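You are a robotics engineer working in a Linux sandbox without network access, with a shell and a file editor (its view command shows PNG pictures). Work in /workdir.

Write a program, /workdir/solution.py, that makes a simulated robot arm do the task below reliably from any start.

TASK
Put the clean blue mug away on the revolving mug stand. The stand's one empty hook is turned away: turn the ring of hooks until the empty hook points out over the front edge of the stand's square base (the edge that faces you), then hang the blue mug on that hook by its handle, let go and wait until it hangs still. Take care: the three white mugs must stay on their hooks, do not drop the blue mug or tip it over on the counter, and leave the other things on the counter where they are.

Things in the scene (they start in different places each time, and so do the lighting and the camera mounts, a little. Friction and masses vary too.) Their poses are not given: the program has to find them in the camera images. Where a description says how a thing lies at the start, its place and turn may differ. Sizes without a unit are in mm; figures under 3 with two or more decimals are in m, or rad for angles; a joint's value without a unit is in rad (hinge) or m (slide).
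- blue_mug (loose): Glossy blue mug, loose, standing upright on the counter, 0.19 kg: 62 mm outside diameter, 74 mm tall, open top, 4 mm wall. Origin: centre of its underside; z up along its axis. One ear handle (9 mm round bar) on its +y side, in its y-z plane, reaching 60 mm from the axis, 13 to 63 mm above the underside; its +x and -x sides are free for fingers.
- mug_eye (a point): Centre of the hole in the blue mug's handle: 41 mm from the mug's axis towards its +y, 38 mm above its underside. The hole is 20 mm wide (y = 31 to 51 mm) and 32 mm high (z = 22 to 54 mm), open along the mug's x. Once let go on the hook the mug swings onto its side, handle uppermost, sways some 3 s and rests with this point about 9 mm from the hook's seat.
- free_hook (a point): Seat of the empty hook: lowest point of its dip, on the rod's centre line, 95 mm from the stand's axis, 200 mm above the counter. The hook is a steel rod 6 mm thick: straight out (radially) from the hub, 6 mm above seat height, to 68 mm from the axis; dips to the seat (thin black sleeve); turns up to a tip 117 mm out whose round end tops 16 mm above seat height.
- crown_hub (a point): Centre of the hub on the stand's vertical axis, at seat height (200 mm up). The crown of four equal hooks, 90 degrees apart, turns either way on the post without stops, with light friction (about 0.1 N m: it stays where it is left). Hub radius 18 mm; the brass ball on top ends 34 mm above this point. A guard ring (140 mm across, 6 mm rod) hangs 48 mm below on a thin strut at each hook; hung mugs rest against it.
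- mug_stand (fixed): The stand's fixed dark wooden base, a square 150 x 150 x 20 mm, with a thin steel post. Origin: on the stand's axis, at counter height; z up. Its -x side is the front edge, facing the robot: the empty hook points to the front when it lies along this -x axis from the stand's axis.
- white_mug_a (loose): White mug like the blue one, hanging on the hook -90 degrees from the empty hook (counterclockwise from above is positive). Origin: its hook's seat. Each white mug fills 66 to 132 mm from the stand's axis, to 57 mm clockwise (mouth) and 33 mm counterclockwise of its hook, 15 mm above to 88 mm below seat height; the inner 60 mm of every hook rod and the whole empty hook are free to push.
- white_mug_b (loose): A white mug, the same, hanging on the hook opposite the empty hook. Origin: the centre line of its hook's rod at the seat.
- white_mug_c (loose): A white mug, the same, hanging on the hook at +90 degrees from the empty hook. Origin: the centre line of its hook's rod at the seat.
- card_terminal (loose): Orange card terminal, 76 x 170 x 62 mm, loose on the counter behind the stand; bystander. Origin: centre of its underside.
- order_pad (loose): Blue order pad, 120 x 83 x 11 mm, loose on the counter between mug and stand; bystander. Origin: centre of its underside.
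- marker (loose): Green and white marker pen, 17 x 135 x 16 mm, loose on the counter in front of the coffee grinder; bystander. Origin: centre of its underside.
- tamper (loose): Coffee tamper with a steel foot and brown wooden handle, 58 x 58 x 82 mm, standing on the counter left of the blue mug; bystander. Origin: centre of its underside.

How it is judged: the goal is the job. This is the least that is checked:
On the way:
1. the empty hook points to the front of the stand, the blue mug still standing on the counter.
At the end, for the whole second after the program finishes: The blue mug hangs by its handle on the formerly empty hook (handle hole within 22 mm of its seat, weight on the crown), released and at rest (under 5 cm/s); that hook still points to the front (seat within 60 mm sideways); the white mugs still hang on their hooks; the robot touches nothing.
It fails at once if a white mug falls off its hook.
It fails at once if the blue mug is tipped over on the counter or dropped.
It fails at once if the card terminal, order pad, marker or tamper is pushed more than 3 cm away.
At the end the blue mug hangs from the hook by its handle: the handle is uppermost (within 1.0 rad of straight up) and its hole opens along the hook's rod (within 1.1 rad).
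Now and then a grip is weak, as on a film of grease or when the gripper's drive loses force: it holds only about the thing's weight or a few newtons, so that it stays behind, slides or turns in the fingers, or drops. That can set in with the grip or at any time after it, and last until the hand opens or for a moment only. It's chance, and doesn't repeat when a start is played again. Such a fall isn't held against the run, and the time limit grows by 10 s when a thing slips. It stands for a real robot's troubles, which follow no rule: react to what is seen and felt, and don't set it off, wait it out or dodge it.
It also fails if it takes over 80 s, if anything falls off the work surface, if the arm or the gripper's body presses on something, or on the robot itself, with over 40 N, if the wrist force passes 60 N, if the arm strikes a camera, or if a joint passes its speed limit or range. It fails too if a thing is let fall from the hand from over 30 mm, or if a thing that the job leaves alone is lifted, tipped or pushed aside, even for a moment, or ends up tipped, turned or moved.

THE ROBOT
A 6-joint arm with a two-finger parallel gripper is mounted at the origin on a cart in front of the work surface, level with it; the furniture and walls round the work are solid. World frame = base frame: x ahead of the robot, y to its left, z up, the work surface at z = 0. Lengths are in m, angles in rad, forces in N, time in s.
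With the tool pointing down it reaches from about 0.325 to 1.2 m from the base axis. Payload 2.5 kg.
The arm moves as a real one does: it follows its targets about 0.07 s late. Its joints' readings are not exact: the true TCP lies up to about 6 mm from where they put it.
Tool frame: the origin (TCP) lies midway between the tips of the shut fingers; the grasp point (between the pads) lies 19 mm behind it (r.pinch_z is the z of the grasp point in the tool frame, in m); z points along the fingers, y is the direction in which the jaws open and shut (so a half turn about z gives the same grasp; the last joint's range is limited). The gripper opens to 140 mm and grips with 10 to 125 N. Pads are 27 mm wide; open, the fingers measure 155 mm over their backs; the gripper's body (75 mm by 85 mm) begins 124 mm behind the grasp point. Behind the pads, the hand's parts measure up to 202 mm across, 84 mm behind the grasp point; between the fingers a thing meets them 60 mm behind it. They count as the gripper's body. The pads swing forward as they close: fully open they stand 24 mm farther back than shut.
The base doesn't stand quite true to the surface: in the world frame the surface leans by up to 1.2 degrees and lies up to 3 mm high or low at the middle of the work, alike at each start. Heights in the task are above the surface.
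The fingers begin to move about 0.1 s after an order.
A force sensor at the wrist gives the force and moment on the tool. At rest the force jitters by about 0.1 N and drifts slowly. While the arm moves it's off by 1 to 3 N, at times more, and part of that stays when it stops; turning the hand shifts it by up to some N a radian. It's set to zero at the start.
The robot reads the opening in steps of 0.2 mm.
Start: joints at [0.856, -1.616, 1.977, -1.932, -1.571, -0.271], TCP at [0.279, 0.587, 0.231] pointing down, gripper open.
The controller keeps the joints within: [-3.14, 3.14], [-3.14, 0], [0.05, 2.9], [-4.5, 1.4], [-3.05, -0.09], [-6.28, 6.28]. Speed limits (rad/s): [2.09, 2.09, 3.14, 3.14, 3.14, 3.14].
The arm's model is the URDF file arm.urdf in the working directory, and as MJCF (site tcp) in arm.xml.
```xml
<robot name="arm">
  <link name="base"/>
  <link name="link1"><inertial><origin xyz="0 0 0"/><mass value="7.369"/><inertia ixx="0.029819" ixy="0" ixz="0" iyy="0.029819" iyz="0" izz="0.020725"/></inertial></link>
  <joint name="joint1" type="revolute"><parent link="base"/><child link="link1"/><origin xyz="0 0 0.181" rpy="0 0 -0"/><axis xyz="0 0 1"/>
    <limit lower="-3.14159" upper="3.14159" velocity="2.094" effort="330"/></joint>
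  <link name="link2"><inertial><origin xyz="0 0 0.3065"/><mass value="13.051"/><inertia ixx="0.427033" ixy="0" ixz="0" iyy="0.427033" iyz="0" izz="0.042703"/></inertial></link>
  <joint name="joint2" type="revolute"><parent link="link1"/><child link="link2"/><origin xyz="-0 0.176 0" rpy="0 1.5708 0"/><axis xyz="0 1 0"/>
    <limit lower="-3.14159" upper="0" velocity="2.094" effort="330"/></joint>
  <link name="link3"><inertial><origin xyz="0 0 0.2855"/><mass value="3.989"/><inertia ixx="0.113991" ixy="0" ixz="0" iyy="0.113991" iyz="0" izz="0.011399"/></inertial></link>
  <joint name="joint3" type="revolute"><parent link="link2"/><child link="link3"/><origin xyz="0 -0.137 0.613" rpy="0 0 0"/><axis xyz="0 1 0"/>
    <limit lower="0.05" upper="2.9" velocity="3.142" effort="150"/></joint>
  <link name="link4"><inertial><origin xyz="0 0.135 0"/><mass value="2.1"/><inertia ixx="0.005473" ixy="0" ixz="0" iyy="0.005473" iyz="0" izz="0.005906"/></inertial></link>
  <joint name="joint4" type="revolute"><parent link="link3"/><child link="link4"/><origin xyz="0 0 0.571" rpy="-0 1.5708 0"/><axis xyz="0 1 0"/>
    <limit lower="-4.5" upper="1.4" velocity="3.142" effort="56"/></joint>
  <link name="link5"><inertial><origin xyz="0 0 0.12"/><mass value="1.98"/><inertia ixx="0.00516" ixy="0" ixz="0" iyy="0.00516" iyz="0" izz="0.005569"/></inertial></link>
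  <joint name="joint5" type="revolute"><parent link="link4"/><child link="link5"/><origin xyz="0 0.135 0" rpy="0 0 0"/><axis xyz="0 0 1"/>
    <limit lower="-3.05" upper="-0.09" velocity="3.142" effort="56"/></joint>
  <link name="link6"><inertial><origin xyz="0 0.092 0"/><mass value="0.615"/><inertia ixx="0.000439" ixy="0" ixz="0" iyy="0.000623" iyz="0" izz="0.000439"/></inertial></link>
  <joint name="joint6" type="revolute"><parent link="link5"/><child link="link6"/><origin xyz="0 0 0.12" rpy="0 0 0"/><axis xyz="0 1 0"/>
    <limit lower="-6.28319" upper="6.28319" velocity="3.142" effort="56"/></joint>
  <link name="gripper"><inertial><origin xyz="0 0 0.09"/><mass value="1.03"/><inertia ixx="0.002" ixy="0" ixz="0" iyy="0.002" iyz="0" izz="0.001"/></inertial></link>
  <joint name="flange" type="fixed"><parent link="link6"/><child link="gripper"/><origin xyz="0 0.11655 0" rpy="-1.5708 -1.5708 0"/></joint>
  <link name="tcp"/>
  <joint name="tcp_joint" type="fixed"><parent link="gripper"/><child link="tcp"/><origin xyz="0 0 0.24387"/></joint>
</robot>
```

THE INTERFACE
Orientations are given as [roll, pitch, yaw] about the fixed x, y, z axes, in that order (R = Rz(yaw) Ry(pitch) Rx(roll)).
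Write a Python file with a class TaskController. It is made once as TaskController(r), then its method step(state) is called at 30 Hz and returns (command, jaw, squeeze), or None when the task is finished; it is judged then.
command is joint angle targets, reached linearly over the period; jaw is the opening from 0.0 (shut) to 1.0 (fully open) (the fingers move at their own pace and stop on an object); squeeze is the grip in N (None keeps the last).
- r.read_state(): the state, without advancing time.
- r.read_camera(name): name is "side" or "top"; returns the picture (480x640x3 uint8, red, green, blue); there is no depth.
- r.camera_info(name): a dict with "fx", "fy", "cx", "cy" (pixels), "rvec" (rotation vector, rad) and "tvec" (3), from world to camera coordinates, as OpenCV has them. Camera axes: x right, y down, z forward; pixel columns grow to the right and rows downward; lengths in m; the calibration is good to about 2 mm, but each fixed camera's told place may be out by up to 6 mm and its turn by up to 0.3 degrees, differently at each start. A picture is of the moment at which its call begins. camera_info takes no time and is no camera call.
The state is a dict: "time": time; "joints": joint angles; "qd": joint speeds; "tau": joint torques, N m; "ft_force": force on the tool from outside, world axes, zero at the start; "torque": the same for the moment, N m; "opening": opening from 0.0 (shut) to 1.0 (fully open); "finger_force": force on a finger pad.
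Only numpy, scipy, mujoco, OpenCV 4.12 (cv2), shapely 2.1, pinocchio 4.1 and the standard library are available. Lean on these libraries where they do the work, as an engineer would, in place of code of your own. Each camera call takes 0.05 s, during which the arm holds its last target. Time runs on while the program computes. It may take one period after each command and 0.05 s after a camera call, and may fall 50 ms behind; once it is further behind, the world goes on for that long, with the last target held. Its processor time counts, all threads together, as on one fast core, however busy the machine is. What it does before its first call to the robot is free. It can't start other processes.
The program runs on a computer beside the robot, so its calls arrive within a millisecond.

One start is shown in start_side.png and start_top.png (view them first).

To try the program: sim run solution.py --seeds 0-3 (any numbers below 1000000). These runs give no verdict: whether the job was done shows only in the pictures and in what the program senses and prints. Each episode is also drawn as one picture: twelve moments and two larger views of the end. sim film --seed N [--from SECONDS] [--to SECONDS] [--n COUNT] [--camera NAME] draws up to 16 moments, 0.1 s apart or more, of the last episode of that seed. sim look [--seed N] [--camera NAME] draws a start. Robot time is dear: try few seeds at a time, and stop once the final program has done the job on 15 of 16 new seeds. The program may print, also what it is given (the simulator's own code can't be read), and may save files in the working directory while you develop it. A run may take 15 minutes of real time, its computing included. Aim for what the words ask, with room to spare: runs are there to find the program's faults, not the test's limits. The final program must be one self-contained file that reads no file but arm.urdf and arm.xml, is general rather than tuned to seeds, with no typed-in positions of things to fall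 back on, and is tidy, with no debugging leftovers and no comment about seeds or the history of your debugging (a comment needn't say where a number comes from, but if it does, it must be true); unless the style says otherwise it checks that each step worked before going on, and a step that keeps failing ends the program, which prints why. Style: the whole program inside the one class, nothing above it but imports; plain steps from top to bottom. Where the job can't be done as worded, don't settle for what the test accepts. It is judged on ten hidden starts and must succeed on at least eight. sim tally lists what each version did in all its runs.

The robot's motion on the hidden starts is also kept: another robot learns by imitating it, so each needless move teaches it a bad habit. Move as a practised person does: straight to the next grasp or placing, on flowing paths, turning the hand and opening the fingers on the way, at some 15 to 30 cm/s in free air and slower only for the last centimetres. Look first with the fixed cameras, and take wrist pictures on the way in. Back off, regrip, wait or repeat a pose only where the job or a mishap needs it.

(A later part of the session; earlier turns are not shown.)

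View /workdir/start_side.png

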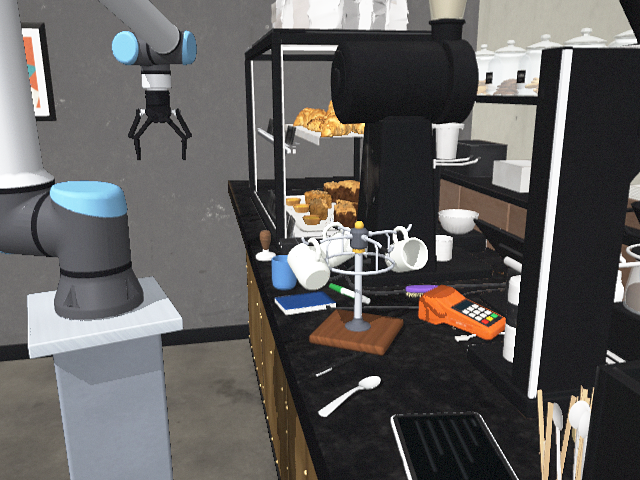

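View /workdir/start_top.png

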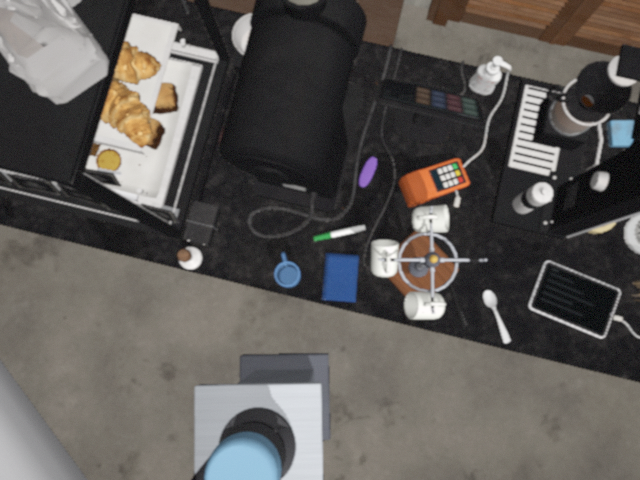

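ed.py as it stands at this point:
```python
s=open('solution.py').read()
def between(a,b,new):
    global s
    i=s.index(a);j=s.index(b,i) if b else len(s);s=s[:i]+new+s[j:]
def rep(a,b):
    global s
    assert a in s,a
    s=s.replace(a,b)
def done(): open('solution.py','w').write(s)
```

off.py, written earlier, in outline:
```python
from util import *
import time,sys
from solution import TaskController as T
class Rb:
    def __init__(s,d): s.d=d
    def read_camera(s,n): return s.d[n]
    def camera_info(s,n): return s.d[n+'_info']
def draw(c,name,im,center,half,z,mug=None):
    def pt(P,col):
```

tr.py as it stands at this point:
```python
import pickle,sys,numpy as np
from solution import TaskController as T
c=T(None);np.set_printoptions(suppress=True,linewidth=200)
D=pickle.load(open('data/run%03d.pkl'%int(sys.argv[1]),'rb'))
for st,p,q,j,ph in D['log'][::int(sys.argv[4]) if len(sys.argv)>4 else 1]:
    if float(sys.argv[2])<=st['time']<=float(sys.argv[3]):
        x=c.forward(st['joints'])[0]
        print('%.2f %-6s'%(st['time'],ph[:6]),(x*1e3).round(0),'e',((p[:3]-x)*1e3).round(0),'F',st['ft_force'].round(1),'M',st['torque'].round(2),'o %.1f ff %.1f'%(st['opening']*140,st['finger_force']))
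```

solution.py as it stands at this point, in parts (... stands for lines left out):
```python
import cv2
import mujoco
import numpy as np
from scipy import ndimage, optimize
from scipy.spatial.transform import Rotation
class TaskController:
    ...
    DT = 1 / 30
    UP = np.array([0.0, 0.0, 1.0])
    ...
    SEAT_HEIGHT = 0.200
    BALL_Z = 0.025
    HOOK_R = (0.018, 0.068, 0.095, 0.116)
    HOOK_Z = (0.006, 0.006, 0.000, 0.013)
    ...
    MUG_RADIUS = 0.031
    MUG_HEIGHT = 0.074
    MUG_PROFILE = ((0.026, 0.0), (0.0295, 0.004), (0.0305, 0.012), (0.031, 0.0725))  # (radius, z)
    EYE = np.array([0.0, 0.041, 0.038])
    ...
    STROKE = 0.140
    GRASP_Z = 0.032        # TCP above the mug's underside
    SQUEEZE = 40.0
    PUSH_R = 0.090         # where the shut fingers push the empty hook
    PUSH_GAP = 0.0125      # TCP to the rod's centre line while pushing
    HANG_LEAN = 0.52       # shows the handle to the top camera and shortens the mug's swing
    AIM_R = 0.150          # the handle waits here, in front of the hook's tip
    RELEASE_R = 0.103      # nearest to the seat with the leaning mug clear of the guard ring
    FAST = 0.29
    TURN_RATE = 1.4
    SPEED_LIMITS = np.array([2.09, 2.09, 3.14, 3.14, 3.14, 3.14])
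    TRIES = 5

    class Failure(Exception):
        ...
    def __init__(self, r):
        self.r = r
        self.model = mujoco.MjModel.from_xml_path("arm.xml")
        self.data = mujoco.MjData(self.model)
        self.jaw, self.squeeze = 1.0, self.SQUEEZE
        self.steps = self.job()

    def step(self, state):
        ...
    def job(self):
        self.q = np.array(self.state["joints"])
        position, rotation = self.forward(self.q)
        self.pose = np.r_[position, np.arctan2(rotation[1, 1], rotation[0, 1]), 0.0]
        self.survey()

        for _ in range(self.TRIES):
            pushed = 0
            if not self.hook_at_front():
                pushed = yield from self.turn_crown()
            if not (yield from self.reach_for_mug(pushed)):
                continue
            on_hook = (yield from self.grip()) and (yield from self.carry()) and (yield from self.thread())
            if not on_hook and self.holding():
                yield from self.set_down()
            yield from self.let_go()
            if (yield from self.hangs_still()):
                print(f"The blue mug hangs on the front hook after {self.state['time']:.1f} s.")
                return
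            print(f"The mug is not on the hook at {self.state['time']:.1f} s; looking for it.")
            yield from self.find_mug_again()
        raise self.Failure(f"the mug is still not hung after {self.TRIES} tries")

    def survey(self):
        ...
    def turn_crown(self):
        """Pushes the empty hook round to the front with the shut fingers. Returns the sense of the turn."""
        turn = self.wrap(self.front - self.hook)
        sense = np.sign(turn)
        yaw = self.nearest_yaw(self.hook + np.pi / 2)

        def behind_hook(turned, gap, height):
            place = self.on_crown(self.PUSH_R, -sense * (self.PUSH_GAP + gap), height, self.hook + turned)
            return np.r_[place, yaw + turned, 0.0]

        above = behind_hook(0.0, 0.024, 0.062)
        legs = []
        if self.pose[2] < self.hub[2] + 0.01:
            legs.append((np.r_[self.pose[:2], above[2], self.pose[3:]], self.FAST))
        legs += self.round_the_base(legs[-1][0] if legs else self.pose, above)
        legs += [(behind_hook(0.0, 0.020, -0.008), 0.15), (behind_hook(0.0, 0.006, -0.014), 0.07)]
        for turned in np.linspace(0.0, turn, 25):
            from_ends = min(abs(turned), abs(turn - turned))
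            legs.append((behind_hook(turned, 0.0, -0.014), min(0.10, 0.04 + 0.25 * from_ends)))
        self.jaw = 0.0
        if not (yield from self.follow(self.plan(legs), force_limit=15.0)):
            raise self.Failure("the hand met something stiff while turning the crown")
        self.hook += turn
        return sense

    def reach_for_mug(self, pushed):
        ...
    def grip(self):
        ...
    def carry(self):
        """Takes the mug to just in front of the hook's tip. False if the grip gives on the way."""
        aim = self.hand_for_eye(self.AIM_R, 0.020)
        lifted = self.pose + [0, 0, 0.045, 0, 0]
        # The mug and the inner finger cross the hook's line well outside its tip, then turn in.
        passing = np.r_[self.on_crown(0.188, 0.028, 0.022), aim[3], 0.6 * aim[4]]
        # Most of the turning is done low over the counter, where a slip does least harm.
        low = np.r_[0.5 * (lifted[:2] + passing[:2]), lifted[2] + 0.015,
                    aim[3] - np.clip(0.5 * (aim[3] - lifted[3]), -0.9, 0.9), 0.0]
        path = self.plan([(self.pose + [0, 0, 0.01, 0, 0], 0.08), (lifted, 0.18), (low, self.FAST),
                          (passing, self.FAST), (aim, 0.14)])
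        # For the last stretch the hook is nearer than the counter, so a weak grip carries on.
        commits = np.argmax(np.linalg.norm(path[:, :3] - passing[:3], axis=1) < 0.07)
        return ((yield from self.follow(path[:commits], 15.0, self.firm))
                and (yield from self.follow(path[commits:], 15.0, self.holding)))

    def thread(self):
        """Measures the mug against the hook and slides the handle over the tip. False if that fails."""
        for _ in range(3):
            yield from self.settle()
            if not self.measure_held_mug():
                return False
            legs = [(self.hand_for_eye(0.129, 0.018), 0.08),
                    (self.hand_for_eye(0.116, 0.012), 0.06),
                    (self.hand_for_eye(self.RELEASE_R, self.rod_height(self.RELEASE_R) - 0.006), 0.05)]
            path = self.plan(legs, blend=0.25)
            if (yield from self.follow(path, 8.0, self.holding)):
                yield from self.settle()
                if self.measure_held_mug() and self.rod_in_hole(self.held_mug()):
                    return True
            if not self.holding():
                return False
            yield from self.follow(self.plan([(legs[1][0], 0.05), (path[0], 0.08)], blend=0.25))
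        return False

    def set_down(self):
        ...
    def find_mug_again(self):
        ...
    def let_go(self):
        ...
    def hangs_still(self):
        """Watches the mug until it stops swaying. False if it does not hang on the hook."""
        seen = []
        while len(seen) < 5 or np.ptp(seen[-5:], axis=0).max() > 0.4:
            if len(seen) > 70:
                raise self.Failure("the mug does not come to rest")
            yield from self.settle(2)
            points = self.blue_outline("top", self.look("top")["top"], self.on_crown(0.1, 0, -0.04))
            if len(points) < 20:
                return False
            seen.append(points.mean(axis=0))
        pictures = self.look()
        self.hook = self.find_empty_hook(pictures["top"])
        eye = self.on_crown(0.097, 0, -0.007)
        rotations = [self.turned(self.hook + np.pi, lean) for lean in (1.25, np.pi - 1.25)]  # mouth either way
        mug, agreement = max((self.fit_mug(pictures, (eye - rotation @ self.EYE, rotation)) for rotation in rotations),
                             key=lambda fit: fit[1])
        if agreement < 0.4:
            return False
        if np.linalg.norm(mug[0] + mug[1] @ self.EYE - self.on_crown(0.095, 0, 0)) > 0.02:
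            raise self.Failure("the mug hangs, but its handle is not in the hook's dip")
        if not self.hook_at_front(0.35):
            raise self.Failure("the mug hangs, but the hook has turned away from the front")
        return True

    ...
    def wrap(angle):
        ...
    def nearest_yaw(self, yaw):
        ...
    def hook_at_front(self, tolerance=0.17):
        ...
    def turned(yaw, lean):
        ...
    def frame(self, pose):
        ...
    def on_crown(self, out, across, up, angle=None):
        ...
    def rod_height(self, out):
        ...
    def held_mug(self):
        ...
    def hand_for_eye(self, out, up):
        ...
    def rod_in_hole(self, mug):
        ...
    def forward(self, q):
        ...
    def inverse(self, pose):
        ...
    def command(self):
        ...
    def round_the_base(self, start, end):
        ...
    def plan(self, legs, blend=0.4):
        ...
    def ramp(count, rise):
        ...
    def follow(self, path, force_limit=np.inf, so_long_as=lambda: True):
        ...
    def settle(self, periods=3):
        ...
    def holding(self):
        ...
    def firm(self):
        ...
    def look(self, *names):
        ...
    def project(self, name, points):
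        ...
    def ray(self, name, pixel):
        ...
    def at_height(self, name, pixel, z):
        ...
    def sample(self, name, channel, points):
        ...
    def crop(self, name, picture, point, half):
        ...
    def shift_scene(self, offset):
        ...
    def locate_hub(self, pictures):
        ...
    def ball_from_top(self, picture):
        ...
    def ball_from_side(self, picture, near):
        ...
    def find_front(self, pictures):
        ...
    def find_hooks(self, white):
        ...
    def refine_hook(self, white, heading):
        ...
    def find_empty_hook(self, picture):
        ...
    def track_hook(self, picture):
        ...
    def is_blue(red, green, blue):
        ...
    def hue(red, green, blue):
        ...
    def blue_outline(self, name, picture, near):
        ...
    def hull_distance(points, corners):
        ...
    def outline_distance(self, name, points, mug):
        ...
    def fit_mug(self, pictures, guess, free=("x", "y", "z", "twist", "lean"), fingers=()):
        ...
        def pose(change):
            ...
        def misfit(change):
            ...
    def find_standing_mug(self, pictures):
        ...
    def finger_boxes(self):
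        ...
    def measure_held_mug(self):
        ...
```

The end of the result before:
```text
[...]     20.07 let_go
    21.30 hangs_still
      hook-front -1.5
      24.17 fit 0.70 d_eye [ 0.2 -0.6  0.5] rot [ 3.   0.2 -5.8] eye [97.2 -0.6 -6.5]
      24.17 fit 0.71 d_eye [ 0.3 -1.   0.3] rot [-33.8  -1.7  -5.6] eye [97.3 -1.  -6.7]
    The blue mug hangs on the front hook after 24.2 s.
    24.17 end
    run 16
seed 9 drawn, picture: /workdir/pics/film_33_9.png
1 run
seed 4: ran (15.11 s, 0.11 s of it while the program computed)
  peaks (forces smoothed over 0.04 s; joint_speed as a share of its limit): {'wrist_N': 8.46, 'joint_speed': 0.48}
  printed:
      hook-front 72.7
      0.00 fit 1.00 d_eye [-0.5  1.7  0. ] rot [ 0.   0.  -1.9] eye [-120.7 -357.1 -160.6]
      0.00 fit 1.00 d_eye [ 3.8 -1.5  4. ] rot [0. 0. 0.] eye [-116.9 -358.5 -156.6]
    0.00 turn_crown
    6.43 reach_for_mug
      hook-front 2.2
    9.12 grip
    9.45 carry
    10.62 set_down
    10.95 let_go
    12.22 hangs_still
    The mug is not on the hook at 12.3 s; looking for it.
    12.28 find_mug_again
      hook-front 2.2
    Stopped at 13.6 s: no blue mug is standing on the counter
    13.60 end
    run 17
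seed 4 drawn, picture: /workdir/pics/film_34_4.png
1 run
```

```bash
cd /workdir; python3 tr.py 17 10.3 11.2; sim film --seed 4 --from 10.4 --to 11.5 --n 12 --camera side
```

View /workdir/pics/film_34_4.png

```text
10.32 carry  [ 400. -142.   92.] e [-14. -22.   6.] F [ 1.8  1.7 -5.4] M [ 0.02 -0.06 -0.04] o 59.3 ff 40.4
10.35 carry  [ 395. -150.   93.] e [-13. -21.   8.] F [ 1.8  2.5 -5.3] M [ 0.03 -0.05 -0.03] o 59.3 ff 40.4
10.38 carry  [ 390. -157.   95.] e [-13. -21.  10.] F [ 2.3  3.2 -5.1] M [ 0.01 -0.02 -0.03] o 59.3 ff 40.4
10.42 carry  [ 386. -165.   98.] e [-12. -20.  12.] F [ 1.3  3.  -5.1] M [-0.01 -0.02 -0.04] o 59.3 ff 40.4
10.45 carry  [ 381. -172.  102.] e [-11. -19.  15.] F [ 2.4  2.6 -4.4] M [-0.02 -0.03 -0.04] o 59.3 ff 40.4
10.48 carry  [ 377. -178.  106.] e [-11. -18.  17.] F [ 1.1  2.  -5.3] M [-0.06 -0.02 -0.03] o 59.3 ff 40.4
10.52 carry  [ 373. -185.  111.] e [-10. -18.  18.] F [ 2.2  1.4 -6.1] M [-0.11 -0.01 -0.03] o 59.3 ff 40.4
10.55 carry  [ 369. -191.  117.] e [-10. -17.  19.] F [ 1.   1.6 -3.1] M [-0.14 -0.   -0.05] o 59.3 ff 40.4
10.58 carry  [ 365. -197.  123.] e [-10. -17.  19.] F [ 2.9  0.7 -5. ] M [-0.19  0.02 -0.03] o 59.3 ff 40.4
10.62 set_do [ 362. -203.  130.] e [ -6. -11.  13.] F [1.9 1.4 0. ] M [-0.17 -0.01 -0.03] o 65.1 ff 0.0
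10.65 set_do [ 358. -209.  137.] e [-2. -4.  5.] F [-3.2 -5.9  3.1] M [-0.99  0.67 -0.03] o 69.5 ff 0.0
10.68 set_do [ 357. -213.  141.] e [ 1.  3. -0.] F [-1.8 -5.1  5.4] M [-0.97  0.49 -0.04] o 69.9 ff 0.0
10.72 set_do [ 356. -214.  143.] e [ 4.  9. -4.] F [-0.  -3.4  2.5] M [-0.78  0.4  -0.03] o 69.9 ff 0.0
10.75 set_do [ 357. -213.  143.] e [ 8. 14. -7.] F [ 0.  -3.5  1. ] M [-0.71  0.4  -0.03] o 69.9 ff 0.0
10.78 set_do [ 359. -210.  141.] e [11. 19. -9.] F [-0.3 -2.9  0.3] M [-0.7   0.38 -0.04] o 69.9 ff 0.0
10.82 set_do [ 362. -205.  138.] e [ 13.  23. -11.] F [ 0.1 -2.1 -0.1] M [-0.63  0.34 -0.02] o 69.9 ff 0.0
10.85 set_do [ 366. -198.  135.] e [ 15.  25. -12.] F [ 1.  -0.6  0.7] M [-0.51  0.27 -0.03] o 69.9 ff 0.0
10.88 set_do [ 371. -190.  131.] e [ 16.  26. -13.] F [ 0.1 -0.3  0.8] M [-0.36  0.15 -0.03] o 64.1 ff 0.0
10.92 set_do [ 376. -181.  127.] e [ 16.  27. -13.] F [ 1.6  0.9 -0.9] M [-0.24  0.1  -0.03] o 55.9 ff 0.0
10.95 let_go [ 382. -172.  122.] e [10. 17. -8.] F [3.9 1.3 0.6] M [-0.16  0.04 -0.03] o 47.7 ff 0.0
10.98 let_go [ 387. -163.  118.] e [ 5.  9. -4.] F [ 8.7 10.1 -2. ] M [ 0.87 -0.73 -0.04] o 39.2 ff 0.0
11.02 let_go [ 390. -157.  115.] e [ 2.  3. -1.] F [ 5.4  8.  -1.6] M [ 0.69 -0.39 -0.02] o 31.0 ff 0.0
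11.05 let_go [ 391. -155.  114.] e [ 1. -0.  0.] F [ 3.2  5.1 -0.8] M [ 0.28 -0.16 -0.03] o 22.7 ff 0.0
11.08 let_go [ 392. -154.  114.] e [ 0. -1.  0.] F [2.8 2.6 0. ] M [ 0.01 -0.06 -0.03] o 28.6 ff 0.0
11.12 let_go [ 392. -154.  114.] e [ 0. -1.  0.] F [2.3 1.6 0.3] M [-0.08 -0.02 -0.04] o 36.8 ff 0.0
11.15 let_go [ 392. -154.  114.] e [-0. -1.  0.] F [2.4 1.3 0.4] M [-0.11  0.01 -0.03] o 45.0 ff 0.0
11.18 let_go [ 392. -154.  114.] e [-0. -0.  0.] F [2.3 1.1 0.2] M [-0.12  0.01 -0.04] o 53.2 ff 0.0
picture: /workdir/pics/part_2_4.png
```

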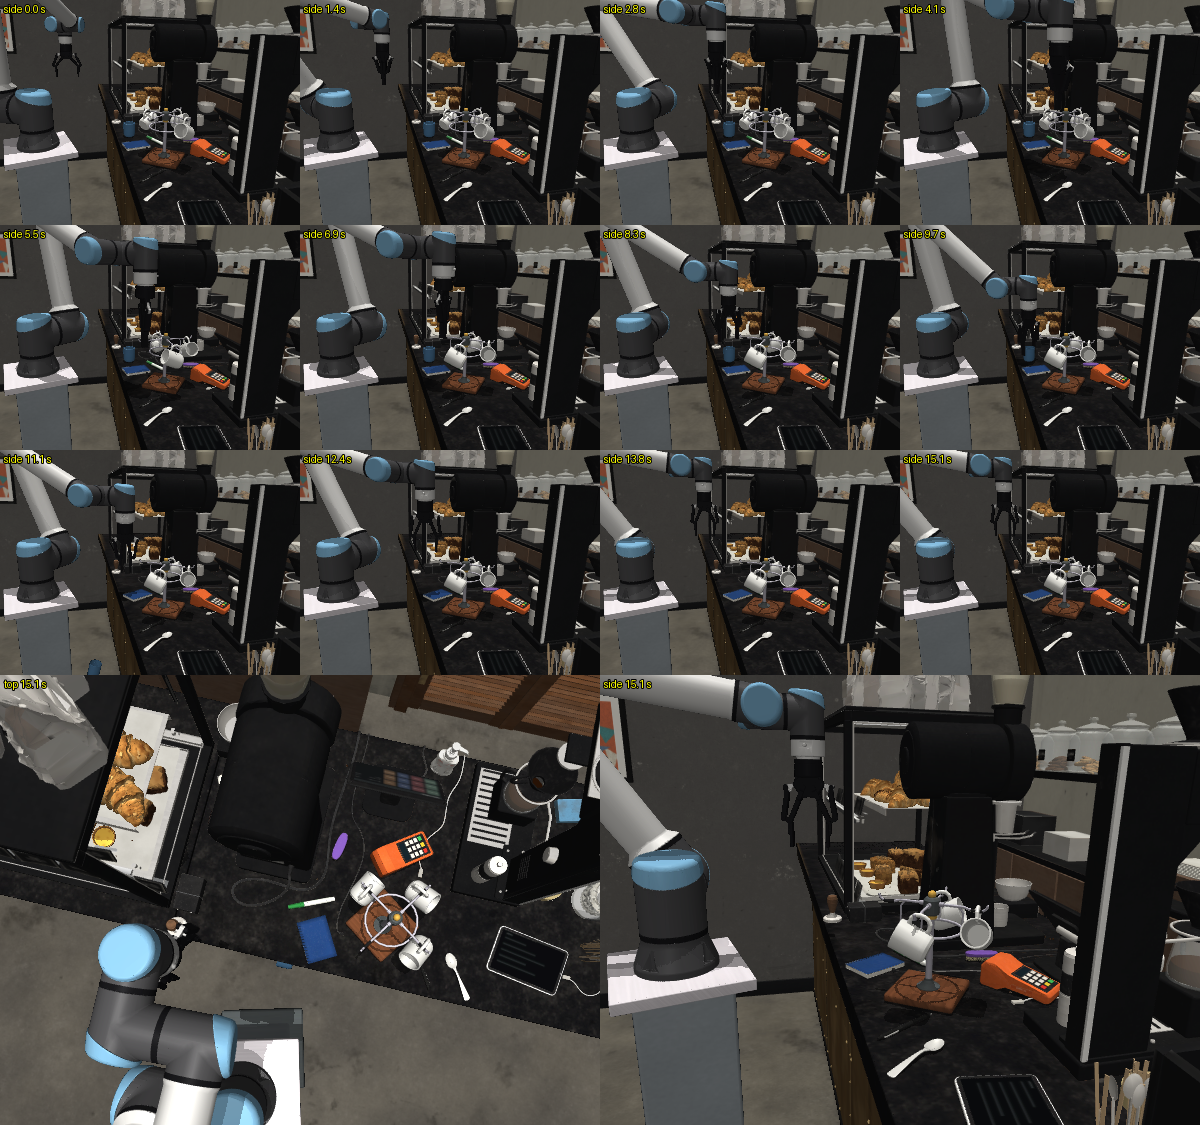

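```bash
cd /workdir; python3 - <<'E'
from ed import *
between("        eye = self.on_crown(0.097, 0, -0.007)","        if agreement < 0.4",'''        rotation = self.turned(self.hook + np.pi, 1.4)
        mug, agreement = self.fit_mug(pictures, (self.on_crown(0.095, 0, -0.007) - rotation @ self.EYE, rotation))
''')
rep("15.0, self.firm","22.0, self.firm");rep("15.0, self.holding","22.0, self.holding");rep("force_limit=15.0","force_limit=20.0")
rep('''            yield from self.follow(self.plan([(legs[1][0], 0.05), (path[0], 0.08)], blend=0.25))
''','''            if not (yield from self.follow(self.plan([(legs[1][0], 0.05), (path[0], 0.08)], blend=0.25), 15.0)):
                return True  # it will not come back, so the handle is caught on the hook
''')
rep("# nearest to the seat with the leaning mug clear of the guard ring","# inside the tip, with the leaning mug still clear of the guard ring")
rep('''            if not on_hook and self.holding():
                yield from self.set_down()
''','''            if not on_hook:
                print(f"Mishap at {self.state['time']:.1f} s: opening {self.state['opening'] * self.STROKE:.3f} m, "
                      f"finger force {self.state['finger_force']:.0f} N.")
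                if self.holding():
                    yield from self.set_down()
''')
rep('''            print(f"The mug is not on the hook at {self.state['time']:.1f} s; looking for it.")
''','')
rep("        self.jaw, self.squeeze = 1.0, self.SQUEEZE\n","        self.jaw, self.squeeze = 1.0, self.SQUEEZE\n")
done()
E
cat solution.py; awk 'length>120' solution.py
OMP_NUM_THREADS=1 python3 - <<'E'
from off import *
from scipy.spatial.transform import Rotation
for n in (2,5,7,9,15):
  D=pickle.load(open('data/run%03d.pkl'%n,'rb'));f=[f for f in D['fits'] if 'fingers' in f['k']][0]
  o=[]
  for lean,dz,dy in((0,0,0),(.5,0,0),(-.5,0,0),(0,.022,.008),(.6,.02,0),(-.3,.015,-.01)):
    c=T(None);c.look=lambda:f['pictures']
    for k in('cameras','hub','hook','front','pose'): setattr(c,k,f[k])
    p,R=c.frame(c.pose);m=f['mug'];S=Rotation.from_rotvec(lean*m[1][:,0]).as_matrix();pads=p+.02*R[:,2]
    c.in_hand=(R.T@(pads+S@(m[0]-pads)+dz*m[1][:,2]+dy*m[1][:,1]-p),R.T@S@m[1])
    ok=c.measure_held_mug();h=c.held_mug();o.append('%s %.1f'%(ok,1e3*np.linalg.norm(h[0]+h[1]@c.EYE-m[0]-m[1]@c.EYE)))
  print(n,o)
E
```

```text
import cv2
import mujoco
import numpy as np
from scipy import ndimage, optimize
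from scipy.spatial.transform import Rotation


class TaskController:
    """Turns the mug stand's empty hook to the front and hangs the blue mug on it.

    A hand pose is [x, y, z, yaw, lean]: the TCP, the heading of the line along which the jaws
    move, and the turn about that line away from pointing straight down.
    A mug pose is (origin, rotation matrix). The steps are generators that yield one command
    per control period.
    """

    DT = 1 / 30
    UP = np.array([0.0, 0.0, 1.0])

    # Stand. Heights are from the seat, radii from the axis.
    SEAT_HEIGHT = 0.200
    BALL_Z = 0.025
    HOOK_R = (0.018, 0.068, 0.095, 0.116)
    HOOK_Z = (0.006, 0.006, 0.000, 0.013)

    # Mug, in its own frame.
    MUG_RADIUS = 0.031
    MUG_HEIGHT = 0.074
    MUG_PROFILE = ((0.026, 0.0), (0.0295, 0.004), (0.0305, 0.012), (0.031, 0.0725))  # (radius, z)
    EYE = np.array([0.0, 0.041, 0.038])

    # Hand and motion.
    STROKE = 0.140
    GRASP_Z = 0.032        # TCP above the mug's underside
    SQUEEZE = 40.0
    PUSH_R = 0.090         # where the shut fingers push the empty hook
    PUSH_GAP = 0.0125      # TCP to the rod's centre line while pushing
    HANG_LEAN = 0.52       # shows the handle to the top camera and shortens the mug's swing
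    AIM_R = 0.150          # the handle waits here, in front of the hook's tip
    RELEASE_R = 0.103      # inside the tip, with the leaning mug still clear of the guard ring
    FAST = 0.29
    TURN_RATE = 1.4
    SPEED_LIMITS = np.array([2.09, 2.09, 3.14, 3.14, 3.14, 3.14])
    TRIES = 5

    class Failure(Exception):
        """A step cannot be done; the message says why."""

    def __init__(self, r):
        self.r = r
        self.model = mujoco.MjModel.from_xml_path("arm.xml")
        self.data = mujoco.MjData(self.model)
        self.jaw, self.squeeze = 1.0, self.SQUEEZE
        self.steps = self.job()

    def step(self, state):
        self.state = state
        try:
            return next(self.steps, None)
        except self.Failure as failure:
            print(f"Stopped at {state['time']:.1f} s: {failure}")
            return None

    # ------------------------------------------------------------------ the job

    def job(self):
        self.q = np.array(self.state["joints"])
        position, rotation = self.forward(self.q)
        self.pose = np.r_[position, np.arctan2(rotation[1, 1], rotation[0, 1]), 0.0]
        self.survey()

        for _ in range(self.TRIES):
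            pushed = 0
            if not self.hook_at_front():
                pushed = yield from self.turn_crown()
            if not (yield from self.reach_for_mug(pushed)):
                continue
            on_hook = (yield from self.grip()) and (yield from self.carry()) and (yield from self.thread())
            if not on_hook:
                print(f"Mishap at {self.state['time']:.1f} s: opening {self.state['opening'] * self.STROKE:.3f} m, "
                      f"finger force {self.state['finger_force']:.0f} N.")
                if self.holding():
                    yield from self.set_down()
            yield from self.let_go()
            if (yield from self.hangs_still()):
                print(f"The blue mug hangs on the front hook after {self.state['time']:.1f} s.")
                return
            yield from self.find_mug_again()
        raise self.Failure(f"the mug is still not hung after {self.TRIES} tries")

    def survey(self):
        """Finds the stand, its front, the empty hook and the mug in the two fixed cameras."""
        self.cameras = {}
        for name in ("top", "side"):
            info = self.r.camera_info(name)
            rotation = Rotation.from_rotvec(info["rvec"]).as_matrix()
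            self.cameras[name] = {
                "R": rotation, "origin": -rotation.T @ info["tvec"],
                "f": np.array([info["fx"], info["fy"]]), "c": np.array([info["cx"], info["cy"]])}
        pictures = self.look()
        self.locate_hub(pictures)
        self.front = self.find_front(pictures)
        self.hook = self.find_empty_hook(pictures["top"])
        self.mug = self.find_standing_mug(pictures)

    def turn_crown(self):
        """Pushes the empty hook round to the front with the shut fingers. Returns the sense of the turn."""
        turn = self.wrap(self.front - self.hook)
        sense = np.sign(turn)
        yaw = self.nearest_yaw(self.hook + np.pi / 2)

        def behind_hook(turned, gap, height):
            place = self.on_crown(self.PUSH_R, -sense * (self.PUSH_GAP + gap), height, self.hook + turned)
            return np.r_[place, yaw + turned, 0.0]

        above = behind_hook(0.0, 0.024, 0.062)
        legs = []
        if self.pose[2] < self.hub[2] + 0.01:
            legs.append((np.r_[self.pose[:2], above[2], self.pose[3:]], self.FAST))
        legs += self.round_the_base(legs[-1][0] if legs else self.pose, above)
        legs += [(behind_hook(0.0, 0.020, -0.008), 0.15), (behind_hook(0.0, 0.006, -0.014), 0.07)]
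        for turned in np.linspace(0.0, turn, 25):
            from_ends = min(abs(turned), abs(turn - turned))
            legs.append((behind_hook(turned, 0.0, -0.014), min(0.10, 0.04 + 0.25 * from_ends)))
        self.jaw = 0.0
        if not (yield from self.follow(self.plan(legs), force_limit=20.0)):
            raise self.Failure("the hand met something stiff while turning the crown")
        self.hook += turn
        return sense

    def reach_for_mug(self, pushed):
        """Brings the open fingers round the mug. False if the hook turns out not to be at the front."""
        handle = self.mug[1][:, 1]
        heading = np.arctan2(handle[1], handle[0])
        yaw = self.nearest_yaw(heading - np.pi / 2)
        grasp = np.r_[self.mug[0] + self.GRASP_Z * self.UP, yaw, 0.0]
        hover = grasp + [0, 0, 0.075, 0, 0]
        legs = []
        if pushed:
            clear = self.on_crown(self.PUSH_R, -pushed * (self.PUSH_GAP + 0.008), 0.01)
            legs.append((np.r_[clear, self.pose[3:]], 0.10))
            legs.append((np.r_[clear + 0.04 * self.UP, self.pose[3:]], 0.2))
            away = hover[:2] - clear[:2]
            away = clear[:2] + 0.10 * away / np.linalg.norm(away)
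            legs.append((np.r_[away, clear[2] + 0.04, np.nan, 0.0], self.FAST))
        legs += [(hover, self.FAST), (grasp + [0, 0, 0.02, 0, 0], 0.14), (grasp, 0.08)]
        path = self.plan(legs)
        opens = np.argmax(path[:, 2] > self.hub[2] + 0.03) if pushed else 0
        arrives = np.argmin(np.linalg.norm(path[:, :3] - hover[:3], axis=1))
        yield from self.follow(path[:opens])
        self.jaw = 0.104 / self.STROKE
        yield from self.follow(path[opens:arrives])

        path = path[arrives:]
        if pushed:
            pushed_to = self.hook
            self.hook = self.find_empty_hook(self.look("top")["top"])
            if not self.hook_at_front():
                return False
            # The hook lies where the fingers left it, which ties the cameras to the arm.
            offset = self.on_crown(self.PUSH_R, 0, 0, pushed_to) - self.on_crown(self.PUSH_R, 0, 0)
            self.shift_scene(offset)
            path[:, :3] += self.ramp(len(path), 8) * offset
        if not (yield from self.follow(path, force_limit=12.0)):
            raise self.Failure("a finger came down on something beside the mug")
        return True

    def grip(self):
        """Shuts the fingers on the mug's free sides. False if they do not hold its body firmly."""
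        self.jaw, self.squeeze = 0.0, self.SQUEEZE
        opened = self.state["opening"]
        for _ in range(30):
            before = self.state["opening"]
            yield self.command()
            if before < opened - 0.05 and abs(self.state["opening"] - before) < 0.004:
                break
        self.picked_at = self.pose.copy()
        position, rotation = self.frame(self.pose)
        self.in_hand = (rotation.T @ (self.mug[0] - position), rotation.T @ self.mug[1])
        return self.firm()

    def carry(self):
        """Takes the mug to just in front of the hook's tip. False if the grip gives on the way."""
        aim = self.hand_for_eye(self.AIM_R, 0.020)
        lifted = self.pose + [0, 0, 0.045, 0, 0]
        # The mug and the inner finger cross the hook's line well outside its tip, then turn in.
        passing = np.r_[self.on_crown(0.188, 0.028, 0.022), aim[3], 0.6 * aim[4]]
        # Most of the turning is done low over the counter, where a slip does least harm.
        low = np.r_[0.5 * (lifted[:2] + passing[:2]), lifted[2] + 0.015,
                    aim[3] - np.clip(0.5 * (aim[3] - lifted[3]), -0.9, 0.9), 0.0]
        path = self.plan([(self.pose + [0, 0, 0.01, 0, 0], 0.08), (lifted, 0.18), (low, self.FAST),
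                          (passing, self.FAST), (aim, 0.14)])
        # For the last stretch the hook is nearer than the counter, so a weak grip carries on.
        commits = np.argmax(np.linalg.norm(path[:, :3] - passing[:3], axis=1) < 0.07)
        return ((yield from self.follow(path[:commits], 22.0, self.firm))
                and (yield from self.follow(path[commits:], 22.0, self.holding)))

    def thread(self):
        """Measures the mug against the hook and slides the handle over the tip. False if that fails."""
        for _ in range(3):
            yield from self.settle()
            if not self.measure_held_mug():
                return False
            legs = [(self.hand_for_eye(0.129, 0.018), 0.08),
                    (self.hand_for_eye(0.116, 0.012), 0.06),
                    (self.hand_for_eye(self.RELEASE_R, self.rod_height(self.RELEASE_R) - 0.006), 0.05)]
            path = self.plan(legs, blend=0.25)
            if (yield from self.follow(path, 8.0, self.holding)):
                yield from self.settle()
                if self.measure_held_mug() and self.rod_in_hole(self.held_mug()):
                    return True
            if not self.holding():
                return False
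            if not (yield from self.follow(self.plan([(legs[1][0], 0.05), (path[0], 0.08)], blend=0.25), 15.0)):
                return True  # it will not come back, so the handle is caught on the hook
        return False

    def set_down(self):
        """Takes a mug that is slipping, or will not go on the hook, back to where it stood."""
        down = np.r_[self.picked_at[:3] + 0.001 * self.UP, self.pose[3], 0.0]
        legs = []
        if np.linalg.norm((self.pose[:3] - self.hub)[:2]) < 0.18:
            legs.append((np.r_[self.on_crown(0.195, 0.035, 0.025), self.pose[3:]], 0.14))
        if np.linalg.norm(self.pose[:2] - down[:2]) > 0.02:
            legs.append((down + [0, 0, 0.035, 0, 0], 0.35))
        for pose in self.plan(legs + [(down, 0.10)], blend=0.25):
            if self.firm():
                self.squeeze = 12.0  # light enough for the mug to slide up in the fingers as it lands
            if not (yield from self.follow([pose], so_long_as=self.holding)):
                return
        yield from self.settle()

    def find_mug_again(self):
        """Moves the arm out of the top camera's view and finds the mug and the hook anew."""
        bearing = np.arctan2(self.picked_at[1], self.picked_at[0]) + 0.4
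        aside = np.r_[0.39 * np.cos(bearing), 0.39 * np.sin(bearing), self.hub[2] + 0.05, self.pose[3], 0.0]
        yield from self.follow(self.plan(self.round_the_base(self.pose, aside)))
        pictures = self.look()
        self.hook = self.find_empty_hook(pictures["top"])
        self.mug = self.find_standing_mug(pictures)
        if np.linalg.norm((self.mug[0] - self.hub)[:2]) < 0.165:
            raise self.Failure("the mug has landed under the crown, where the hand cannot reach it")

    def let_go(self):
        """Opens the fingers and draws them back along their own length."""
        self.jaw = 0.092 / self.STROKE
        for _ in range(45):
            yield self.command()
            if self.state["opening"] * self.STROKE > 0.078:
                break
        else:
            raise self.Failure("the fingers do not open")
        back = self.frame(self.pose)[1][:, 2]
        yield from self.follow(self.plan([(self.pose + np.r_[0.10 * back, 0, 0], 0.18)]))

    def hangs_still(self):
        """Watches the mug until it stops swaying. False if it does not hang on the hook."""
        seen = []
        while len(seen) < 5 or np.ptp(seen[-5:], axis=0).max() > 0.4:
            if len(seen) > 70:
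                raise self.Failure("the mug does not come to rest")
            yield from self.settle(2)
            points = self.blue_outline("top", self.look("top")["top"], self.on_crown(0.1, 0, -0.04))
            if len(points) < 20:
                return False
            seen.append(points.mean(axis=0))
        pictures = self.look()
        self.hook = self.find_empty_hook(pictures["top"])
        rotation = self.turned(self.hook + np.pi, 1.4)
        mug, agreement = self.fit_mug(pictures, (self.on_crown(0.095, 0, -0.007) - rotation @ self.EYE, rotation))
        if agreement < 0.4:
            return False
        if np.linalg.norm(mug[0] + mug[1] @ self.EYE - self.on_crown(0.095, 0, 0)) > 0.02:
            raise self.Failure("the mug hangs, but its handle is not in the hook's dip")
        if not self.hook_at_front(0.35):
            raise self.Failure("the mug hangs, but the hook has turned away from the front")
        return True

    # ------------------------------------------------------------------ geometry

    @staticmethod
    def wrap(angle):
        return (angle + np.pi) % (2 * np.pi) - np.pi

    def nearest_yaw(self, yaw):
        """Of the two equal jaw headings, the nearer one, unless that winds the wrist up too far."""
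        turn = self.wrap(2 * (yaw - self.pose[3])) / 2
        wrist = self.q[5] - turn
        return self.pose[3] + turn + (np.pi * np.sign(wrist) if abs(wrist) > 2.6 else 0.0)

    def hook_at_front(self, tolerance=0.17):
        return abs(self.wrap(self.hook - self.front)) < tolerance

    @staticmethod
    def turned(yaw, lean):
        return Rotation.from_euler("xz", [lean, yaw]).as_matrix()

    def frame(self, pose):
        """The TCP with axes x along the jaws' travel and z back along the fingers."""
        return pose[:3], self.turned(pose[3], pose[4])

    def on_crown(self, out, across, up, angle=None):
        """Points given along a hook (the empty one by default), counterclockwise of it, and above its seat."""
        angle = self.hook if angle is None else angle
        cos, sin = np.cos(angle), np.sin(angle)
        return self.hub + np.stack(np.broadcast_arrays(out * cos - across * sin, out * sin + across * cos, up), -1)

    def rod_height(self, out):
        return np.interp(out, self.HOOK_R, self.HOOK_Z)

    def held_mug(self):
        position, rotation = self.frame(self.pose)
        return position + rotation @ self.in_hand[0], rotation @ self.in_hand[1]

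    def hand_for_eye(self, out, up):
< truncated lines 316-437 >
..., offset):
        self.hub = self.hub + offset
        self.mug = (self.mug[0] + offset, self.mug[1])
        for camera in self.cameras.values():
            camera["origin"] = camera["origin"] + offset

    # ------------------------------------------------------------------ seeing the stand

    def locate_hub(self, pictures):
        """Triangulates the brass ball, then moves each camera so that both agree on it exactly."""
        ball_height = self.SEAT_HEIGHT + self.BALL_Z
        pixels = {"top": self.ball_from_top(pictures["top"])}
        pixels["side"] = self.ball_from_side(pictures["side"], self.at_height("top", pixels["top"], ball_height))
        across = {name: np.eye(3) - np.outer(*[self.ray(name, pixel)] * 2) for name, pixel in pixels.items()}
        ball = np.linalg.solve(
            sum(across.values()) + np.outer(self.UP, self.UP),
            sum(across[name] @ self.cameras[name]["origin"] for name in across) + ball_height * self.UP)
        for name, camera in self.cameras.items():
            camera["origin"] = camera["origin"] + across[name] @ (ball - camera["origin"])
        self.hub = ball - self.BALL_Z * self.UP

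    def ball_from_top(self, picture):
        """The small yellow spot that has the steel guard ring round it."""
        red, green, blue = cv2.split(picture.astype(np.float32))
        yellow = np.minimum(green - blue, 3 * (green - blue) - 2 * (red - green))
        _, labels, stats, centres = cv2.connectedComponentsWithStats((yellow > 40).astype(np.uint8))
        angles = np.linspace(0, 2 * np.pi, 48, endpoint=False)
        circle = np.column_stack([np.cos(angles), np.sin(angles), np.zeros(48)])
        best, best_contrast = None, 20.0
        for label in np.flatnonzero((stats[:, 4] > 8) & (stats[:, 4] < 120)):
            centre = self.at_height("top", centres[label], self.SEAT_HEIGHT + self.BALL_Z)
            centre[2] = self.SEAT_HEIGHT - 0.048
            ring, inside = (self.sample("top", blue, centre + radius * circle) for radius in (0.070, 0.056))
            contrast = np.percentile(ring - inside, 35)
            if contrast > best_contrast:
                best, best_contrast = label, contrast
        if best is None:
            raise self.Failure("the mug stand is not in the top picture")
        rows, columns = np.nonzero(labels == best)
        return np.average(np.column_stack([columns, rows]), axis=0, weights=yellow[rows, columns] - 40)

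    def ball_from_side(self, picture, near):
        """Matches the yellow ball and collar, with the grey hub between them."""
        zoom = 4
        (red, green, blue), corner = self.crop("side", picture, near - 0.02 * self.UP, 40)
        yellow = np.clip((green - blue) / (green + 20) - 0.15, 0, 0.2)
        yellow = cv2.resize(yellow, None, fx=zoom, fy=zoom, interpolation=cv2.INTER_LINEAR)
        centre = self.project("side", near)
        scale = zoom * np.linalg.norm(self.project("side", near - 0.05 * self.UP) - centre) / 0.05
        right, down = np.meshgrid(np.arange(-36, 37) / scale, np.arange(-24, 128) / scale)
        ball = (np.hypot(right, down) < 0.009) & (down < 0.007)
        collar = (abs(right) < 0.012) & (abs(down - 0.0525) < 0.004)
        template = (ball + 0.5 * collar).astype(np.float32)
        template -= 2 * template.mean()
        _, match, _, at = cv2.minMaxLoc(cv2.matchTemplate(yellow, template, cv2.TM_CCORR))
        if match < 0.05 * ball.sum():
            raise self.Failure("the stand's hub is not in the side picture")
        return corner + (np.array(at) + [36.5, 24.5]) / zoom - 0.5

    def find_front(self, pictures):
        """The heading of the base's edge that faces the robot, from the brown base's outline."""
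        toward_robot = np.arctan2(-self.hub[1], -self.hub[0])
        headings = toward_robot + np.radians(np.arange(-45, 45, 0.5))
        sides = (headings[:, None] + np.arange(4) * np.pi / 2)[..., None]
        along = np.linspace(-0.068, 0.068, 18)
        score = np.zeros(len(headings))
        for name, picture in pictures.items():
            red, green, _ = cv2.split(picture.astype(np.float32))
            brown = np.clip((red - green) / (red + green + 20), 0.05, 0.15)
            for out, weight in ((0.068, 1), (0.072, 1), (0.078, -1), (0.082, -1)):
                for up in (0.002, 0.018):
                    edges = self.on_crown(out, along, up - self.SEAT_HEIGHT, sides)
                    score += weight * self.sample(name, brown, edges).sum(axis=(1, 2))
        return headings[np.argmax(ndimage.gaussian_filter1d(score, 4, mode="wrap"))]

    def find_hooks(self, white):
        """The headings of the four bright rods."""
        quarters = np.arange(4) * np.pi / 2
        headings = np.radians(np.arange(0, 90, 0.5))
        rods = self.on_crown(np.linspace(0.028, 0.060, 12), 0.0, 0.006, (headings[:, None] + quarters)[..., None])
        score = self.sample("top", white, rods).mean(axis=(1, 2))
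        return headings[np.argmax(ndimage.gaussian_filter1d(score, 3, mode="wrap"))] + quarters

    def refine_hook(self, white, heading):
        """Centres a hook's heading on its outer rod and tip."""
        headings = heading + np.radians(np.linspace(-3, 3, 61))
        out = np.r_[np.linspace(0.055, 0.080, 6), np.linspace(0.109, 0.115, 6)]
        score = self.sample("top", white, self.on_crown(out, 0.0, self.rod_height(out), headings[:, None])).mean(axis=1)
        return np.average(headings, weights=np.maximum(score - 0.8 * score.max(), 0))

    def find_empty_hook(self, picture):
        """The heading of the hook that has no white mug; the other three must each have one."""
        white = np.minimum(picture[..., 0], picture[..., 2])
        hooks = self.find_hooks(white)
        out, across = np.meshgrid(np.linspace(0.085, 0.115, 5), np.linspace(-0.035, 0.02, 8))
        places = self.on_crown(out.ravel(), across.ravel(), -0.03, hooks[:, None])
        whiteness = np.median(self.sample("top", white, places), axis=1)
        empty, dimmest_mug = np.sort(whiteness)[:2]
        if dimmest_mug < 0.6 * whiteness.max() or empty > 0.85 * dimmest_mug:
            raise self.Failure("the crown does not show three white mugs and one other hook")
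        return self.refine_hook(white, hooks[np.argmin(whiteness)])

    def track_hook(self, picture):
        """The empty hook's present heading, while the hand may hide the white mugs."""
        white = np.minimum(picture[..., 0], picture[..., 2])
        hooks = self.find_hooks(white)
        return self.refine_hook(white, hooks[np.argmin(abs(self.wrap(hooks - self.hook)))])

    # ------------------------------------------------------------------ seeing the mug

    @staticmethod
    def is_blue(red, green, blue):
        return (blue > red + 25) & (blue > green + 5)

    @staticmethod
    def hue(red, green, blue):
        """How much green a blue holds: more in the mug than in the order pad."""
        return cv2.blur(green - red, (3, 3)) / np.maximum(cv2.blur(blue - red, (3, 3)), 1)

    def blue_outline(self, name, picture, near):
        """Sub-pixel points on the outline of the blue patch at a point."""
        zoom = 3
        (red, green, blue), corner = self.crop(name, picture, near, 48)
        mask = self.is_blue(red, green, blue)
        middle = tuple(int(value) for value in self.project(name, near) - corner)
        core = mask & (cv2.circle(np.zeros(mask.shape, np.uint8), middle, 12, 1, -1) > 0)
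        if core.sum() < 40:
            return np.zeros((0, 2))
        hue = self.hue(red, green, blue)
        pad = mask & (hue < np.median(hue[core]) - 0.11)
        _, labels = cv2.connectedComponents((mask & ~pad).astype(np.uint8))
        mask = (labels == np.bincount(labels[core & ~pad]).argmax()).astype(np.uint8)
        # Blurred edges mix in linear light, so the half-way level is taken there.
        light = ((blue / 255) ** 2.2 - (red / 255) ** 2.2) * ~pad
        level = np.minimum(cv2.dilate(light * mask, np.ones((5, 5))), np.median(light[mask > 0]))
        ground = np.clip(cv2.erode(light, np.ones((5, 5))), -0.5 * level, 0)
        share = cv2.dilate(mask, np.ones((3, 3))) * (light - ground) / np.maximum(level - ground, 0.01)
        inside = cv2.resize(share, None, fx=zoom, fy=zoom, interpolation=cv2.INTER_LINEAR) > 0.4
        outlines, _ = cv2.findContours(inside.astype(np.uint8), cv2.RETR_EXTERNAL, cv2.CHAIN_APPROX_NONE)
        return corner + (np.vstack(outlines)[::3, 0] + 0.5) / zoom - 0.5

    @staticmethod
    def hull_distance(points, corners):
        """Signed distance of image points from the convex hull of some corners, negative inside."""
        hull = corners[cv2.convexHull(corners.astype(np.float32), returnPoints=False)[:, 0]]
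        edges = np.roll(hull, -1, axis=0) - hull
        normals = edges[:, ::-1] * [1, -1] / np.linalg.norm(edges, axis=1)[:, None]
        return (points @ normals.T - (hull * normals).sum(axis=1)).max(axis=1)

    def outline_distance(self, name, points, mug):
        """Signed distance, in pixels, of image points from the outline of the mug at a pose."""
        origin, rotation = mug
        around = np.linspace(0, 2 * np.pi, 24, endpoint=False)
        body = np.vstack([np.column_stack([radius * np.cos(around), radius * np.sin(around), np.full(24, z)])
                          for radius, z in self.MUG_PROFILE])
        bend = np.linspace(-np.pi / 2, np.pi / 2, 40)
        ear = (abs(np.cos(bend)) ** 2.6 + abs(np.sin(bend)) ** 2.6) ** (-1 / 2.6)
        handle = np.column_stack([0 * bend, 0.031 + 0.0245 * ear * np.cos(bend), 0.038 + 0.0205 * ear * np.sin(bend)])
        body, handle = (self.project(name, origin + part @ rotation.T) for part in (body, handle))
        camera = self.cameras[name]
        bar = 0.0045 * camera["f"][0] / ((origin - camera["origin"]) @ camera["R"][2])
        to_handle = np.hypot(points[:, :1] - handle[:, 0], points[:, 1:] - handle[:, 1]).min(axis=1) - bar
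        return np.minimum(self.hull_distance(points, body), to_handle)

    def fit_mug(self, pictures, guess, free=("x", "y", "z", "twist", "lean"), fingers=()):
        """Fits the mug's outline to the pictures. Returns its pose and the share of outline points that agree.

        `free` names what may change: its place, its twist about its axis, its lean about its x axis.
        """
        origin, rotation = guess
        middle = self.UP * self.MUG_HEIGHT / 2
        outlines = {}
        for name, picture in pictures.items():
            points = self.blue_outline(name, picture, origin + rotation @ middle)
            for finger in fingers:
                points = points[self.hull_distance(points, self.project(name, finger)) > 2.5]
            if len(points) < 20:
                return guess, 0.0
            outlines[name] = points

        def pose(change):
            x, y, z, twist, lean = (dict(zip(free, change)).get(key, 0.0) for key in ("x", "y", "z", "twist", "lean"))
            facing = rotation @ Rotation.from_euler("zx", [twist, lean]).as_matrix()
            return origin + (rotation - facing) @ middle + 0.03 * np.array([x, y, z]), facing

        def misfit(change):
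            mug = pose(change)
            return np.concatenate([self.outline_distance(name, points, mug) for name, points in outlines.items()])

        change = np.zeros(len(free))
        for tolerance in (2.0, 0.6):
            change = optimize.least_squares(misfit, change, loss="cauchy", f_scale=tolerance,
                                            xtol=1e-2, ftol=1e-3, max_nfev=12).x
        return pose(change), np.mean(abs(misfit(change)) < 1.0)

    def find_standing_mug(self, pictures):
        """The pose of the blue mug standing on either end: place and turn from above, height from the side."""
        top = {"top": pictures["top"]}
        planes = cv2.split(top["top"].astype(np.float32))
        blue = self.is_blue(*planes)
        best, best_agreement = None, 0.6
        for mask in (blue & (self.hue(*planes) > 0.45), blue):
            cores = cv2.distanceTransform(mask.astype(np.uint8), cv2.DIST_L2, 5) > 9
            _, _, stats, centres = cv2.connectedComponentsWithStats(cores.astype(np.uint8))
            for centre in centres[stats[:, 4] < 250]:
                near = self.at_height("top", centre, self.MUG_HEIGHT / 2)
                points = self.blue_outline("top", top["top"], near)
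                if len(points) < 20:
                    continue
                farthest = points[np.argmax(np.linalg.norm(points - centre, axis=1))]
                handle = self.at_height("top", farthest, near[2]) - near
                guess = near * [1, 1, 0], self.turned(np.arctan2(handle[1], handle[0]) - np.pi / 2, 0.0)
                mug, agreement = self.fit_mug(top, guess, ("x", "y", "twist"))
                if agreement > best_agreement:
                    best, best_agreement = mug, agreement
            if best is not None:
                break
        else:
            raise self.Failure("no blue mug is standing on the counter")
        beside, agreement = self.fit_mug({"side": pictures["side"]}, best, ("x", "z"))
        if agreement > 0.7:
            middle = self.project("top", best[0] + self.UP * self.MUG_HEIGHT / 2)
            place = self.at_height("top", middle, beside[0][2] + self.MUG_HEIGHT / 2)
            best = np.r_[place[:2], beside[0][2]], best[1]
        return best

    def finger_boxes(self):
        position, rotation = self.frame(self.pose)
        box = np.array([[x, y, z] for x in (0.030, 0.044) for y in (-0.014, 0.014) for z in (0.002, 0.08)])
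        return [position + (box * [side, 1, 1]) @ rotation.T for side in (-1, 1)]

    def measure_held_mug(self):
        """Updates where the mug sits in the hand. False if it is not seen there."""
        position, rotation = self.frame(self.pose)
        pictures = self.look()
        self.hook = self.track_hook(pictures["top"])
        origin, facing = self.held_mug()
        pads = position + 0.02 * rotation[:, 2]
        best, best_agreement = None, 0.55
        for slip in (0.0, -0.5, 0.5):
            swing = Rotation.from_rotvec(slip * facing[:, 0]).as_matrix()
            guess = pads + swing @ (origin - pads), swing @ facing
            mug, agreement = self.fit_mug(pictures, guess, fingers=self.finger_boxes())
            if agreement > best_agreement:
                best, best_agreement = mug, agreement
            if agreement > 0.7:
                break
        if best is None:
            return False
        self.in_hand = (rotation.T @ (best[0] - position), rotation.T @ best[1])
        return True
2 ['True 1.7', 'True 1.6', 'True 1.6', 'True 1.6', 'True 1.6', 'True 1.6']
5 ['True 0.0', 'True 0.0', 'True 0.0', 'True 0.0', 'True 22.6', 'True 0.0']
7 ['True 0.0', 'True 0.0', 'True 0.0', 'True 0.0', 'True 18.2', 'True 0.0']
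9 ['True 0.1', 'True 0.1', 'True 0.1', 'True 0.1', 'True 18.3', 'True 0.1']
15 ['True 0.0', 'True 0.0', 'True 0.0', 'True 0.0', 'True 0.0', 'True 0.0']
```

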